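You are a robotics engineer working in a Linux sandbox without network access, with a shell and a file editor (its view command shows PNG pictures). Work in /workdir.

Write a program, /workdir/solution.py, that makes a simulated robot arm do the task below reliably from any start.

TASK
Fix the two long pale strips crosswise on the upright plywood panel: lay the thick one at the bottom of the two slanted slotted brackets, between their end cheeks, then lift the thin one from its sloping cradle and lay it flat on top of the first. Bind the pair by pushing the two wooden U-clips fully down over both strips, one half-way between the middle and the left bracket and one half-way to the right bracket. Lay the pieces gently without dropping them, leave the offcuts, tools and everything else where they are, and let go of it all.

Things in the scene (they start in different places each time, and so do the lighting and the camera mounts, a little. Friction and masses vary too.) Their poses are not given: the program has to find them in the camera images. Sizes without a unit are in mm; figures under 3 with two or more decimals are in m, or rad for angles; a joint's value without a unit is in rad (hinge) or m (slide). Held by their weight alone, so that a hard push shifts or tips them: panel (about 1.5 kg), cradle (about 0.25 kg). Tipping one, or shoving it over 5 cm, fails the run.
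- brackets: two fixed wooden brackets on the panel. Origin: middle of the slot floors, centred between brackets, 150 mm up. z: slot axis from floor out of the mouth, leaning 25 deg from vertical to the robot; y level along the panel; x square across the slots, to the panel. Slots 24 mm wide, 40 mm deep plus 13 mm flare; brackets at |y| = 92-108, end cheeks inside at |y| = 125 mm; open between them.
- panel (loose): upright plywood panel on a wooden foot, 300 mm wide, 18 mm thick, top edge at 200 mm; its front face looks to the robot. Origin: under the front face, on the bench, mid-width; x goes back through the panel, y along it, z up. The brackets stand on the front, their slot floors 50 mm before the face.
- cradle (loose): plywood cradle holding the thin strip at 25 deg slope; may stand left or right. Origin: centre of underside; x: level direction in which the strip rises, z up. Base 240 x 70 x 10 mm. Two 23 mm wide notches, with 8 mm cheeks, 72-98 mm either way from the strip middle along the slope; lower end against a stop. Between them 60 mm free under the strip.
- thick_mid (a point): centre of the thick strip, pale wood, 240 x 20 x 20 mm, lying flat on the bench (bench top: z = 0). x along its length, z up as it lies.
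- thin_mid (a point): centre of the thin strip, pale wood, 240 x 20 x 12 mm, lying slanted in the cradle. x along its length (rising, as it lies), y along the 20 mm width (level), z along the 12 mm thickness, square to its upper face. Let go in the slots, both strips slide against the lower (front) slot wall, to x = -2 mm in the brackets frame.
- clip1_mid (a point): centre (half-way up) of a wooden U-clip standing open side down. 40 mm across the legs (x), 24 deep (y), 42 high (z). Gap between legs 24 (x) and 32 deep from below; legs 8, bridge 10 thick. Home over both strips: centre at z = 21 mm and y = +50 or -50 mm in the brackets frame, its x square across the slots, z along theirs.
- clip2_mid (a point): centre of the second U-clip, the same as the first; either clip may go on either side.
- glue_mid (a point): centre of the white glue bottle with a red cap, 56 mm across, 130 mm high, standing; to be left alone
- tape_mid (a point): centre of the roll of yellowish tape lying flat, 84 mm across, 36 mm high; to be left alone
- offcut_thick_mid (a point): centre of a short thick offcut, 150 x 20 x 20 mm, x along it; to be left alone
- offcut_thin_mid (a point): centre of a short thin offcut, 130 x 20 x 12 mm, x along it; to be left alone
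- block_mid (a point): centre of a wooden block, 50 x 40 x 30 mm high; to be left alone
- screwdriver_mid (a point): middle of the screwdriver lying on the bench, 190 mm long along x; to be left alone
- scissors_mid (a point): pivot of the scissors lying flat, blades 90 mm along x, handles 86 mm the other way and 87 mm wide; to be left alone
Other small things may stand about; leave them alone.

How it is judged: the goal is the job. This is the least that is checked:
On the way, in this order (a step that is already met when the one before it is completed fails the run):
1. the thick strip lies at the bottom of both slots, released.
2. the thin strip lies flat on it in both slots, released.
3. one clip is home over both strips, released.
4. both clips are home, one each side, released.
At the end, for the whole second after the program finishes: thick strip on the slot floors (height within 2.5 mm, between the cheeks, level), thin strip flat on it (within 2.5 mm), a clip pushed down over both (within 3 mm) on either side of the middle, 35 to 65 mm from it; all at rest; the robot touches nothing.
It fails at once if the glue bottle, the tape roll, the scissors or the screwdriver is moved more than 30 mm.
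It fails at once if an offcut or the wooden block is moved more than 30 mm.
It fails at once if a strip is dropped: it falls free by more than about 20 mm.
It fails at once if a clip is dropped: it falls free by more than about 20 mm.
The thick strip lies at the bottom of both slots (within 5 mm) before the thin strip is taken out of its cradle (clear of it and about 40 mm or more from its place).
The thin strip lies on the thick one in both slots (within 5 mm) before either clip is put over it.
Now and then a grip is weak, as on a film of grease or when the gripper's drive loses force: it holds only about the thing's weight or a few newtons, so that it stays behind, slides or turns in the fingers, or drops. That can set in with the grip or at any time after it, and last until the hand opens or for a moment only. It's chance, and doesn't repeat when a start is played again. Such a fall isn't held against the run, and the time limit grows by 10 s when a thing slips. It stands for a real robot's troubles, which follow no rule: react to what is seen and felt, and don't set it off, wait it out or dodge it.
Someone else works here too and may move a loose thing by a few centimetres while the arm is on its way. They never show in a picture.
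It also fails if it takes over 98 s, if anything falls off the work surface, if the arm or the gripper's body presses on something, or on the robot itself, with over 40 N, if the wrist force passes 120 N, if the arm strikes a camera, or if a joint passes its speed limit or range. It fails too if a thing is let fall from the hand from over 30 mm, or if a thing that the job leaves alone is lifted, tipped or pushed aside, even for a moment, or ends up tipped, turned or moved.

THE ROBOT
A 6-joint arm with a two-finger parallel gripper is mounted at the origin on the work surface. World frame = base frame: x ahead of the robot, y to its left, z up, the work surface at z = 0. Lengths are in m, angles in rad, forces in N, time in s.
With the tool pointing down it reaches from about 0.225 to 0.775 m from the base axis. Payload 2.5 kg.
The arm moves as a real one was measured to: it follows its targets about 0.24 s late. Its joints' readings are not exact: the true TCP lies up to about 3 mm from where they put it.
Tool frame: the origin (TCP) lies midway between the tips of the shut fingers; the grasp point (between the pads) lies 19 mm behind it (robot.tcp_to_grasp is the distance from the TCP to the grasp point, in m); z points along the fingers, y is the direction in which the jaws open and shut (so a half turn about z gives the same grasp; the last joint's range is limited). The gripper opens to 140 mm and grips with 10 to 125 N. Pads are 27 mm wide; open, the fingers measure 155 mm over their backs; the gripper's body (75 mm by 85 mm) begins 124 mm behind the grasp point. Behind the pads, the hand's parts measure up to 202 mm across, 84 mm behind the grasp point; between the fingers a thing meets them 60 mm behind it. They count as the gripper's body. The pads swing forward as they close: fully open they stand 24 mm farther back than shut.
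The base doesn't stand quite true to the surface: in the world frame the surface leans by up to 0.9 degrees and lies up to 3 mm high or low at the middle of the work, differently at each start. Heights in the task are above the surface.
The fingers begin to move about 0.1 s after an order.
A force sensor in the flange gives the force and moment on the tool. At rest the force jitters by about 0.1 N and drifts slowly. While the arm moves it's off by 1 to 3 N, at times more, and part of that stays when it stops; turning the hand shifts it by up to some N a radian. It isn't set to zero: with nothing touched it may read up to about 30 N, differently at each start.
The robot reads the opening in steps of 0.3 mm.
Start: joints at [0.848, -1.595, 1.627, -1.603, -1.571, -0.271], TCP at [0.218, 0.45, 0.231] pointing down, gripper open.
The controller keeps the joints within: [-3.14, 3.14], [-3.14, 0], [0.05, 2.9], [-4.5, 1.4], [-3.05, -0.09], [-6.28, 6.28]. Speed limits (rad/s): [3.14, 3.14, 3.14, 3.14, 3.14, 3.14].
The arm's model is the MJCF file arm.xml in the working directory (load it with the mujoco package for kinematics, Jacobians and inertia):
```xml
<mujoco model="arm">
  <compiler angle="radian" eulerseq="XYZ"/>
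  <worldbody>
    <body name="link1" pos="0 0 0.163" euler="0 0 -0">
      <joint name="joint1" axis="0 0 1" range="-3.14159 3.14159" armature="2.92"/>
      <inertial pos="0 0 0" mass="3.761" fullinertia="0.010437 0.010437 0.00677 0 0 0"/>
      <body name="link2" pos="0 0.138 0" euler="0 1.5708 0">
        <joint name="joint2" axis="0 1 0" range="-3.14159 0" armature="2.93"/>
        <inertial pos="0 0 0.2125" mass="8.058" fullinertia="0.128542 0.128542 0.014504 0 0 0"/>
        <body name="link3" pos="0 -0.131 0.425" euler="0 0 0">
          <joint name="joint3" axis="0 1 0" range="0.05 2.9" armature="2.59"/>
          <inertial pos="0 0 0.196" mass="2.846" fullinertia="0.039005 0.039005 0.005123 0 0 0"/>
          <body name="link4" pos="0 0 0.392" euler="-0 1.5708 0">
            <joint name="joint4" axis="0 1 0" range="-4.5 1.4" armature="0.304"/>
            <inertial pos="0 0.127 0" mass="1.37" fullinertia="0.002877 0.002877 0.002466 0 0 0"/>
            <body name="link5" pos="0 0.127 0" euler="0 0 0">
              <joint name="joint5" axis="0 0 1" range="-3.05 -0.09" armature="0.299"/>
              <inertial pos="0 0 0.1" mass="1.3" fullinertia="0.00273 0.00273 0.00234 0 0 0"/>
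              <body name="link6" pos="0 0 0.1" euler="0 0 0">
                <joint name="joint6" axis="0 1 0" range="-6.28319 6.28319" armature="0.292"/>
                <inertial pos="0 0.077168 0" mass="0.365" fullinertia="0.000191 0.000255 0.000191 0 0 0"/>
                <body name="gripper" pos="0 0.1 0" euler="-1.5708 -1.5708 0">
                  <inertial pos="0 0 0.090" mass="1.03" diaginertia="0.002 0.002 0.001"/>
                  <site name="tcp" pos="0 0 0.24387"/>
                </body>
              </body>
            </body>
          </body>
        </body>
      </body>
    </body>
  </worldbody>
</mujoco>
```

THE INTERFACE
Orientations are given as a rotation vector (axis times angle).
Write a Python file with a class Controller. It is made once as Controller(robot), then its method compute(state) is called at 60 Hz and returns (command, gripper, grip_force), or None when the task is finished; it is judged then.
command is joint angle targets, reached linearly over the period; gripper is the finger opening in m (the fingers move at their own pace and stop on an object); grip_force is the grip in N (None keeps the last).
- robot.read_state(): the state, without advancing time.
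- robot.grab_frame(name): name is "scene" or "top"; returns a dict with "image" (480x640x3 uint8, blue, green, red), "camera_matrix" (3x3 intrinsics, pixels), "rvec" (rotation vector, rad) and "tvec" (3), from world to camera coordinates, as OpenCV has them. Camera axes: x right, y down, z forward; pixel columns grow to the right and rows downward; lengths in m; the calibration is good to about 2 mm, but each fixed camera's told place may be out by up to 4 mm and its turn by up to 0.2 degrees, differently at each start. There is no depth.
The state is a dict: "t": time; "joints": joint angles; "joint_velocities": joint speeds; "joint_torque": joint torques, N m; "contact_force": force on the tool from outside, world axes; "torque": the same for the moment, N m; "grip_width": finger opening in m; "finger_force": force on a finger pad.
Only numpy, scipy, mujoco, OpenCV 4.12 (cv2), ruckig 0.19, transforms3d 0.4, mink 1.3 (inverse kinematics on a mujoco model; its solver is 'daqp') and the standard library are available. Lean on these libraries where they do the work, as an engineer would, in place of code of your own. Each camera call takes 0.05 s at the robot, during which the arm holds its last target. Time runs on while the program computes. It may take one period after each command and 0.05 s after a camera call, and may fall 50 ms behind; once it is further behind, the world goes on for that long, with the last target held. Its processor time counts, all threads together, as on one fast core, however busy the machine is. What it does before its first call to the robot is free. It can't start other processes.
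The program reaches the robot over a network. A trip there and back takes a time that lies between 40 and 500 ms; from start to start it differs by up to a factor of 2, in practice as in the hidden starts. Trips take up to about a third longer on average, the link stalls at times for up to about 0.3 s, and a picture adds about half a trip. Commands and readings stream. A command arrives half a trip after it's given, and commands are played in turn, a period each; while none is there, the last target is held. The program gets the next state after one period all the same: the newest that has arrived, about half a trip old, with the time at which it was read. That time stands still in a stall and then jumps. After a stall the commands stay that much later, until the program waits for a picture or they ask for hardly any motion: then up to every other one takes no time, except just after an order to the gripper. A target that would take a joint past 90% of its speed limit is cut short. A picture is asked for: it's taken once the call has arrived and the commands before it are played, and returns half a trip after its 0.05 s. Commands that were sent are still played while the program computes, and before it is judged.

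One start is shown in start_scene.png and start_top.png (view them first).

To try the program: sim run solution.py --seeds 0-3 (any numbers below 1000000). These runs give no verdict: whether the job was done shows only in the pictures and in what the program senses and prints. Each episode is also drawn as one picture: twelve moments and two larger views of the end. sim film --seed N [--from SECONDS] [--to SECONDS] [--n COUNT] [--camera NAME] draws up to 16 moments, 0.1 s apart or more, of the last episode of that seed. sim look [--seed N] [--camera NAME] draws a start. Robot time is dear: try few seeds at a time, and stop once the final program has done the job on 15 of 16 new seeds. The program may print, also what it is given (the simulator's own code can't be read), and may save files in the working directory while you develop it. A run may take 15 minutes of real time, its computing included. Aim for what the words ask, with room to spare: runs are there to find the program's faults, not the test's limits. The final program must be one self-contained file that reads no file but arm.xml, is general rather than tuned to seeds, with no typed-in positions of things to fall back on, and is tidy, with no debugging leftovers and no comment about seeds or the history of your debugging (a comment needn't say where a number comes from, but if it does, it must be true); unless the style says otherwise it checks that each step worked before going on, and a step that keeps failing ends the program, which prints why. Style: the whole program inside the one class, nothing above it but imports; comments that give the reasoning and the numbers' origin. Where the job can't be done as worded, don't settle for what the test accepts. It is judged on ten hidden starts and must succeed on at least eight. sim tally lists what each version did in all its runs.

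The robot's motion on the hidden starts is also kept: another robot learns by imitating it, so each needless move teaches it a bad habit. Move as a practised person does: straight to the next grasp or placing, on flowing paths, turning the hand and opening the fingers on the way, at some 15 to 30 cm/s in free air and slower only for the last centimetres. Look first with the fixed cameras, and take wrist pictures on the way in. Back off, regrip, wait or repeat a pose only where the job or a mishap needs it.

View /workdir/start_scene.png

View /workdir/start_top.png

```bash
cd /workdir; ls -la; cat arm.xml; sim --help; sim run --help; sim look --help; sim film --help; nproc; python -V
```

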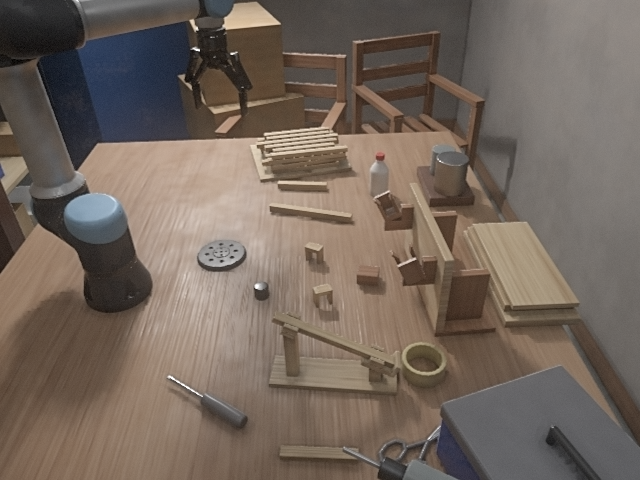

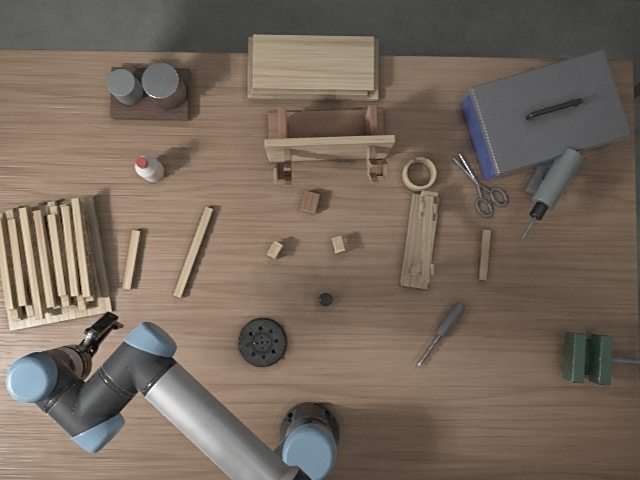

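```text
total 804
drwxr-xr-x  3 agent agent   4096 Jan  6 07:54 .
drwxr-xr-x 23 root  root    4096 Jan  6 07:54 ..
-rw-r--r--  1 agent agent   1910 Jan  1  1970 arm.xml
drwxr-xr-x  2 agent agent   4096 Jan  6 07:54 pics
-rw-r--r--  1 agent agent 407247 Jan  1  1970 start_scene.png
-rw-r--r--  1 agent agent 395906 Jan  1  1970 start_top.png
<mujoco model="arm">
  <compiler angle="radian" eulerseq="XYZ"/>
  <worldbody>
    <body name="link1" pos="0 0 0.163" euler="0 0 -0">
      <joint name="joint1" axis="0 0 1" range="-3.14159 3.14159" armature="2.92"/>
      <inertial pos="0 0 0" mass="3.761" fullinertia="0.010437 0.010437 0.00677 0 0 0"/>
      <body name="link2" pos="0 0.138 0" euler="0 1.5708 0">
        <joint name="joint2" axis="0 1 0" range="-3.14159 0" armature="2.93"/>
        <inertial pos="0 0 0.2125" mass="8.058" fullinertia="0.128542 0.128542 0.014504 0 0 0"/>
        <body name="link3" pos="0 -0.131 0.425" euler="0 0 0">
          <joint name="joint3" axis="0 1 0" range="0.05 2.9" armature="2.59"/>
          <inertial pos="0 0 0.196" mass="2.846" fullinertia="0.039005 0.039005 0.005123 0 0 0"/>
          <body name="link4" pos="0 0 0.392" euler="-0 1.5708 0">
            <joint name="joint4" axis="0 1 0" range="-4.5 1.4" armature="0.304"/>
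            <inertial pos="0 0.127 0" mass="1.37" fullinertia="0.002877 0.002877 0.002466 0 0 0"/>
            <body name="link5" pos="0 0.127 0" euler="0 0 0">
              <joint name="joint5" axis="0 0 1" range="-3.05 -0.09" armature="0.299"/>
              <inertial pos="0 0 0.1" mass="1.3" fullinertia="0.00273 0.00273 0.00234 0 0 0"/>
              <body name="link6" pos="0 0 0.1" euler="0 0 0">
                <joint name="joint6" axis="0 1 0" range="-6.28319 6.28319" armature="0.292"/>
                <inertial pos="0 0.077168 0" mass="0.365" fullinertia="0.000191 0.000255 0.000191 0 0 0"/>
                <body name="gripper" pos="0 0.1 0" euler="-1.5708 -1.5708 0">
                  <inertial pos="0 0 0.090" mass="1.03" diaginertia="0.002 0.002 0.001"/>
                  <site name="tcp" pos="0 0 0.24387"/>
                </body>
              </body>
            </body>
          </body>
        </body>
      </body>
    </body>
  </worldbody>
</mujoco>usage: sim [-h] {run,look,film,tally} ...

positional arguments:
  {run,look,film,tally}

options:
  -h, --help            show this help message and exit
usage: sim run [-h] [--seeds SEEDS] [--film] program

positional arguments:
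  program

options:
  -h, --help     show this help message and exit
  --seeds SEEDS
  --film
usage: sim look [-h] [--seed SEED] [--camera CAMERA]

options:
  -h, --help       show this help message and exit
  --seed SEED
  --camera CAMERA
usage: sim film [-h] [--seed SEED] [--from START] [--to STOP] [--n N]
                [--camera CAMERA]

options:
  -h, --help       show this help message and exit
  --seed SEED
  --from START
  --to STOP
  --n N
  --camera CAMERA
4
Python 3.13.15
```

```bash
cd /workdir; ls pics; sim look --seed 1; sim look --seed 2 --camera top; sim tally; ls -la pics . ; python -c "
import cv2
for n,r in (('scene',(240,140,520,420)),('top',(150,80,470,320))):
    im=cv2.imread(f'start_{n}.png'); c=im[r[1]:r[3],r[0]:r[2]]
    cv2.imwrite(f'/tmp/z_{n}.png',cv2.resize(c,None,fx=4,fy=4,interpolation=cv2.INTER_CUBIC))
"; pip list 2>/dev/null
```

View /tmp/z_scene.png

View /tmp/z_top.png

```text
picture: /workdir/pics/look_1.png
picture: /workdir/pics/look_2.png
no runs yet
.:
total 804
drwxr-xr-x  3 agent agent   4096 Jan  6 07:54 .
drwxr-xr-x 23 root  root    4096 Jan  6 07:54 ..
-rw-r--r--  1 agent agent   1910 Jan  1  1970 arm.xml
drwxr-xr-x  2 agent agent   4096 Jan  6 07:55 pics
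-rw-r--r--  1 agent agent 407247 Jan  1  1970 start_scene.png
-rw-r--r--  1 agent agent 395906 Jan  1  1970 start_top.png

pics:
total 816
drwxr-xr-x 2 agent agent   4096 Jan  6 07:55 .
drwxr-xr-x 3 agent agent   4096 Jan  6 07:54 ..
-rw-r--r-- 1 agent agent 423992 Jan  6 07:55 look_1.png
-rw-r--r-- 1 agent agent 397450 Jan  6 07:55 look_2.png
```

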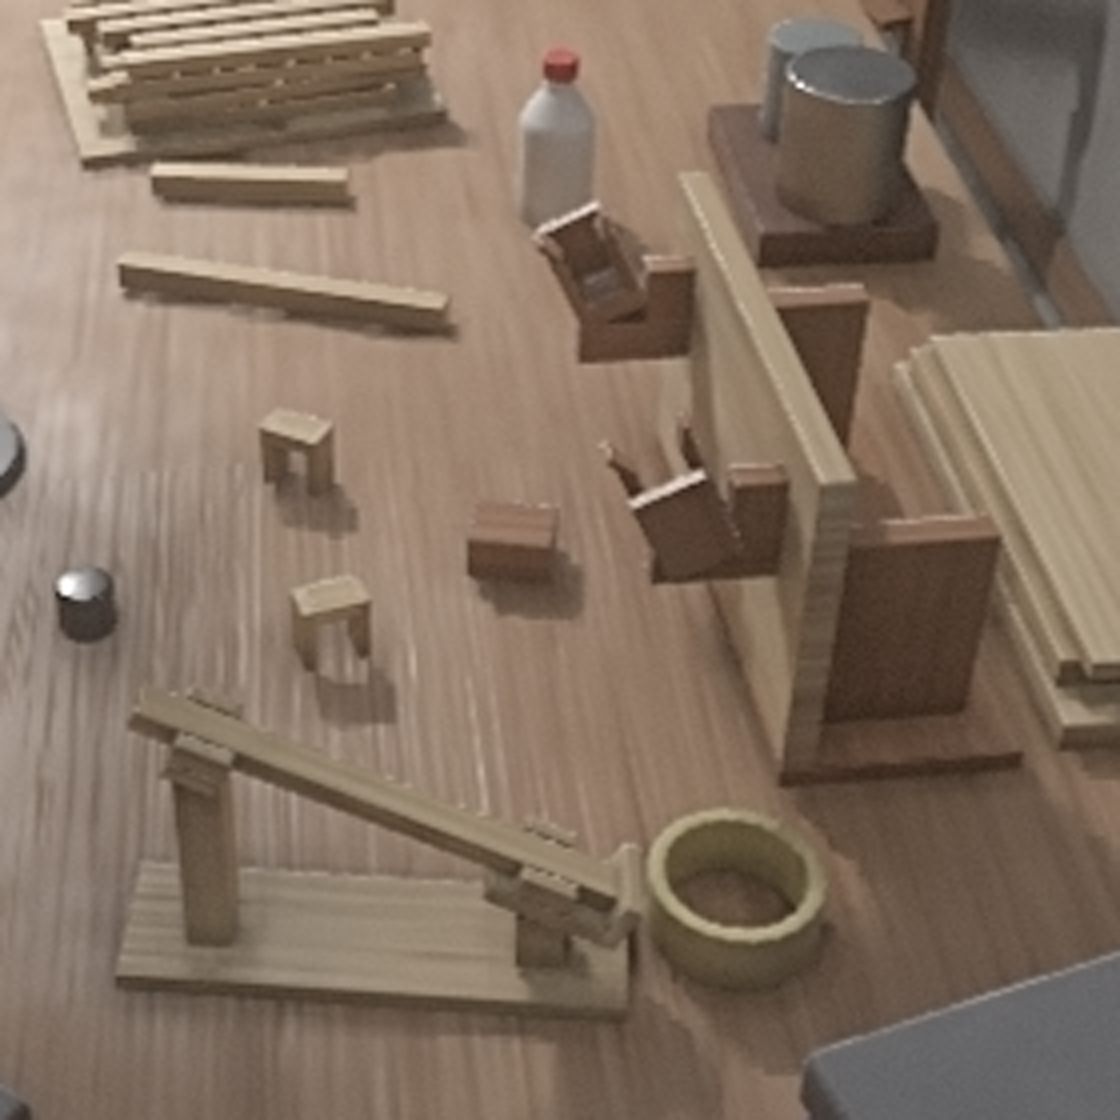

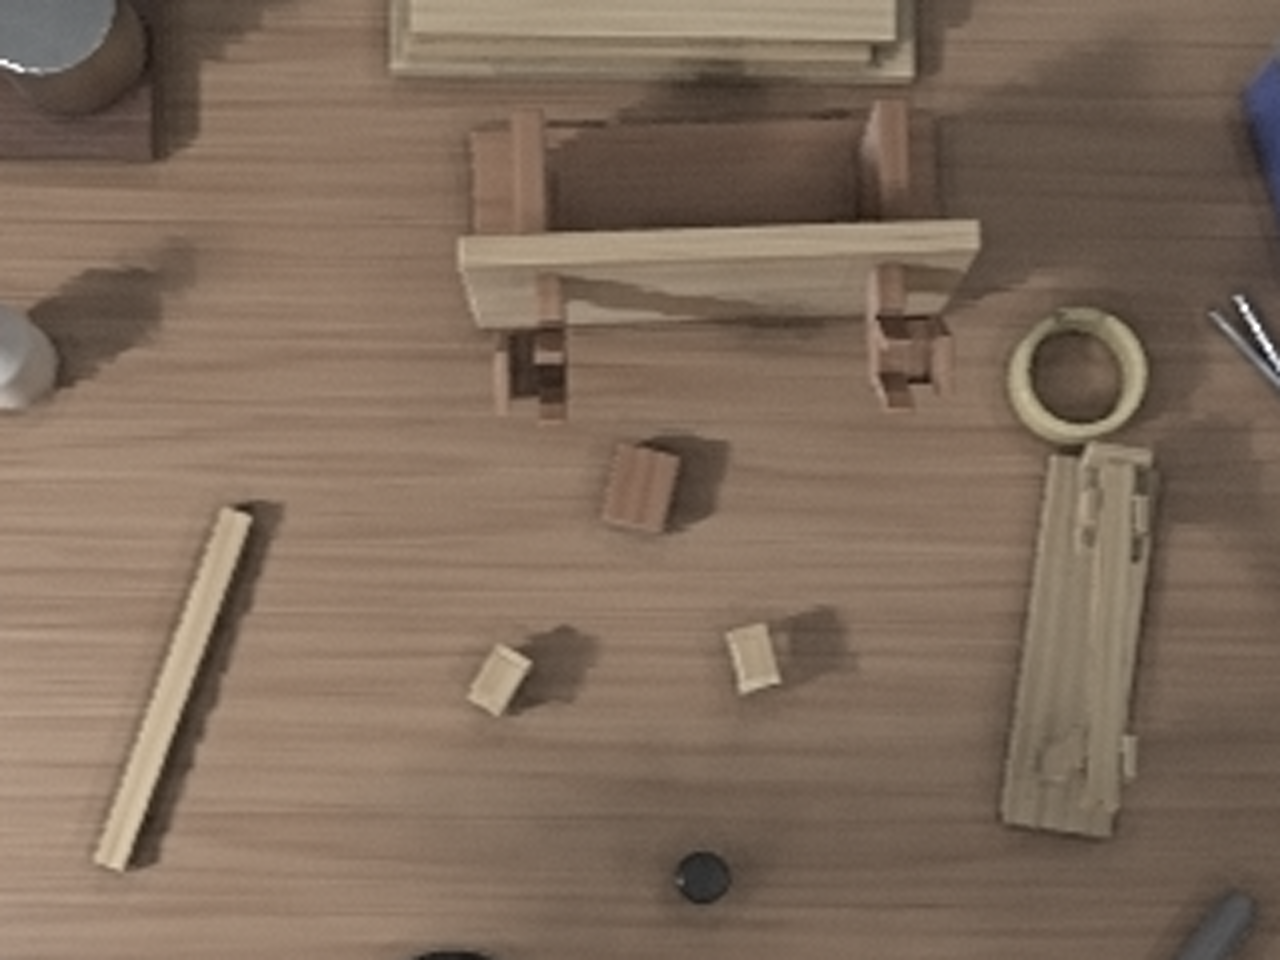

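```bash
cd /workdir; mkdir -p dev/data; cat > dev/cap.py <<'E'
import numpy as np, pickle, time, os
class Controller:
    def __init__(s, robot):
        s.r=robot
        print([a for a in dir(robot) if not a.startswith('_')], robot.tcp_to_grasp)
        st=robot.read_state(); print(st)
        d={'state':st}
        for n in ('top','scene'):
            d[n]=robot.grab_frame(n); print(robot.read_state()['t'])
        for n in ('top','scene'):
            d[n+'2']=robot.grab_frame(n)
        print({k:v for k,v in d['top'].items() if k!='image'},{k:v for k,v in d['scene'].items() if k!='image'})
        pickle.dump(d,open('/workdir/dev/data/cap_%d.pkl'%time.time_ns(),'wb'))
    def compute(s,state):
        return None
E
time sim run dev/cap.py --seeds 0-1; ls -la dev/data pics
```

```text
seed 0: ran (2.09 s)
  peaks (forces smoothed over 0.04 s; joint_speed as a share of its limit): {'wrist_N': 0.02, 'joint_speed': 0.0}
  printed:
    ['Unreachable', 'grab_frame', 'read_state', 'tcp_to_grasp'] 0.0188
    {'t': 0.0, 'joints': array([ 0.847692, -1.5945  ,  1.627212, -1.6035  , -1.5708  , -0.27132 ]), 'joint_velocities': array([ 1.05531589e-03, -6.96218325e-04, -3.40363876e-03,  3.97873461e-04,
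           -2.56972215e-03, -5.12113543e-05]), 'joint_torque': array([-6.57890928e-03, -2.27531898e+01, -2.36747892e+01, -2.66076004e+00,
           -1.18496158e-02,  1.57925603e-02]), 'contact_force': array([  6.45821061,  12.27883624, -20.55851197]), 'torque': array([ 0.2865384 , -0.37283607, -0.13152494]), 'finger_force': 0.0, 'grip_width': 0.13985899999999998}
    0.15
    0.3667
    {'camera_matrix': array([[643.26659723,   0.        , 317.13529045],
           [  0.        , 643.26659723, 240.552842  ],
           [  0.        ,   0.        ,   1.        ]]), 'rvec': array([ 2.17809919, -2.19156881,  0.06407969]), 'tvec': array([-0.00453765,  0.48855062,  1.63217471])} {'camera_matrix': array([[520.62014402,   0.        , 323.13768284],
           [  0.        , 520.62014402, 240.30877115],
           [  0.        ,   0.        ,   1.        ]]), 'rvec': array([ 2.20626703, -0.02761226,  0.01178475]), 'tvec': array([-0.47118031,  0.09474204,  1.24868792])}
seed 1: ran (1.87 s)
  peaks (forces smoothed over 0.04 s; joint_speed as a share of its limit): {'wrist_N': 0.02, 'joint_speed': 0.0}
  printed:
    ['Unreachable', 'grab_frame', 'read_state', 'tcp_to_grasp'] 0.0188
    {'t': 0.0, 'joints': array([ 0.847704, -1.5945  ,  1.6272  , -1.6035  , -1.5708  , -0.271296]), 'joint_velocities': array([-0.00037266,  0.00050468, -0.00124518, -0.0007781 ,  0.00306266,
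            0.00140172]), 'joint_torque': array([ -0.31069695, -22.1628249 , -23.69417296,  -2.68355699,
             0.02609984,   0.0367553 ]), 'contact_force': array([  1.79154413, -11.80120223,  -5.30386511]), 'torque': array([-0.11561587,  0.05756386, -0.15065503]), 'finger_force': 0.0, 'grip_width': 0.13985899999999998}
    0.1083
    0.25
    {'camera_matrix': array([[643.26659723,   0.        , 317.13529045],
           [  0.        , 643.26659723, 240.552842  ],
           [  0.        ,   0.        ,   1.        ]]), 'rvec': array([ 2.16836633, -2.21277507,  0.06565143]), 'tvec': array([0.01598985, 0.4864166 , 1.65544468])} {'camera_matrix': array([[520.62014402,   0.        , 323.13768284],
           [  0.        , 520.62014402, 240.30877115],
           [  0.        ,   0.        ,   1.        ]]), 'rvec': array([ 2.17585258e+00, -1.90670598e-02,  8.36675329e-04]), 'tvec': array([-0.4692418 ,  0.09897774,  1.24509454])}
2 run
dev/data:
total 7216
drwxr-xr-x 2 agent agent    4096 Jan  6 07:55 .
drwxr-xr-x 3 agent agent    4096 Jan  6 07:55 ..
-rw-r--r-- 1 agent agent 3688187 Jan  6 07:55 cap_1799222124995930379.pkl
-rw-r--r-- 1 agent agent 3688187 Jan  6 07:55 cap_1799222126070050710.pkl

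pics:
total 816
drwxr-xr-x 2 agent agent   4096 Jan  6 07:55 .
drwxr-xr-x 4 agent agent   4096 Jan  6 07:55 ..
-rw-r--r-- 1 agent agent 423992 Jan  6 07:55 look_1.png
-rw-r--r-- 1 agent agent 397450 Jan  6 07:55 look_2.png

real	0m4.650s
user	0m0.022s
sys	0m0.004s
```

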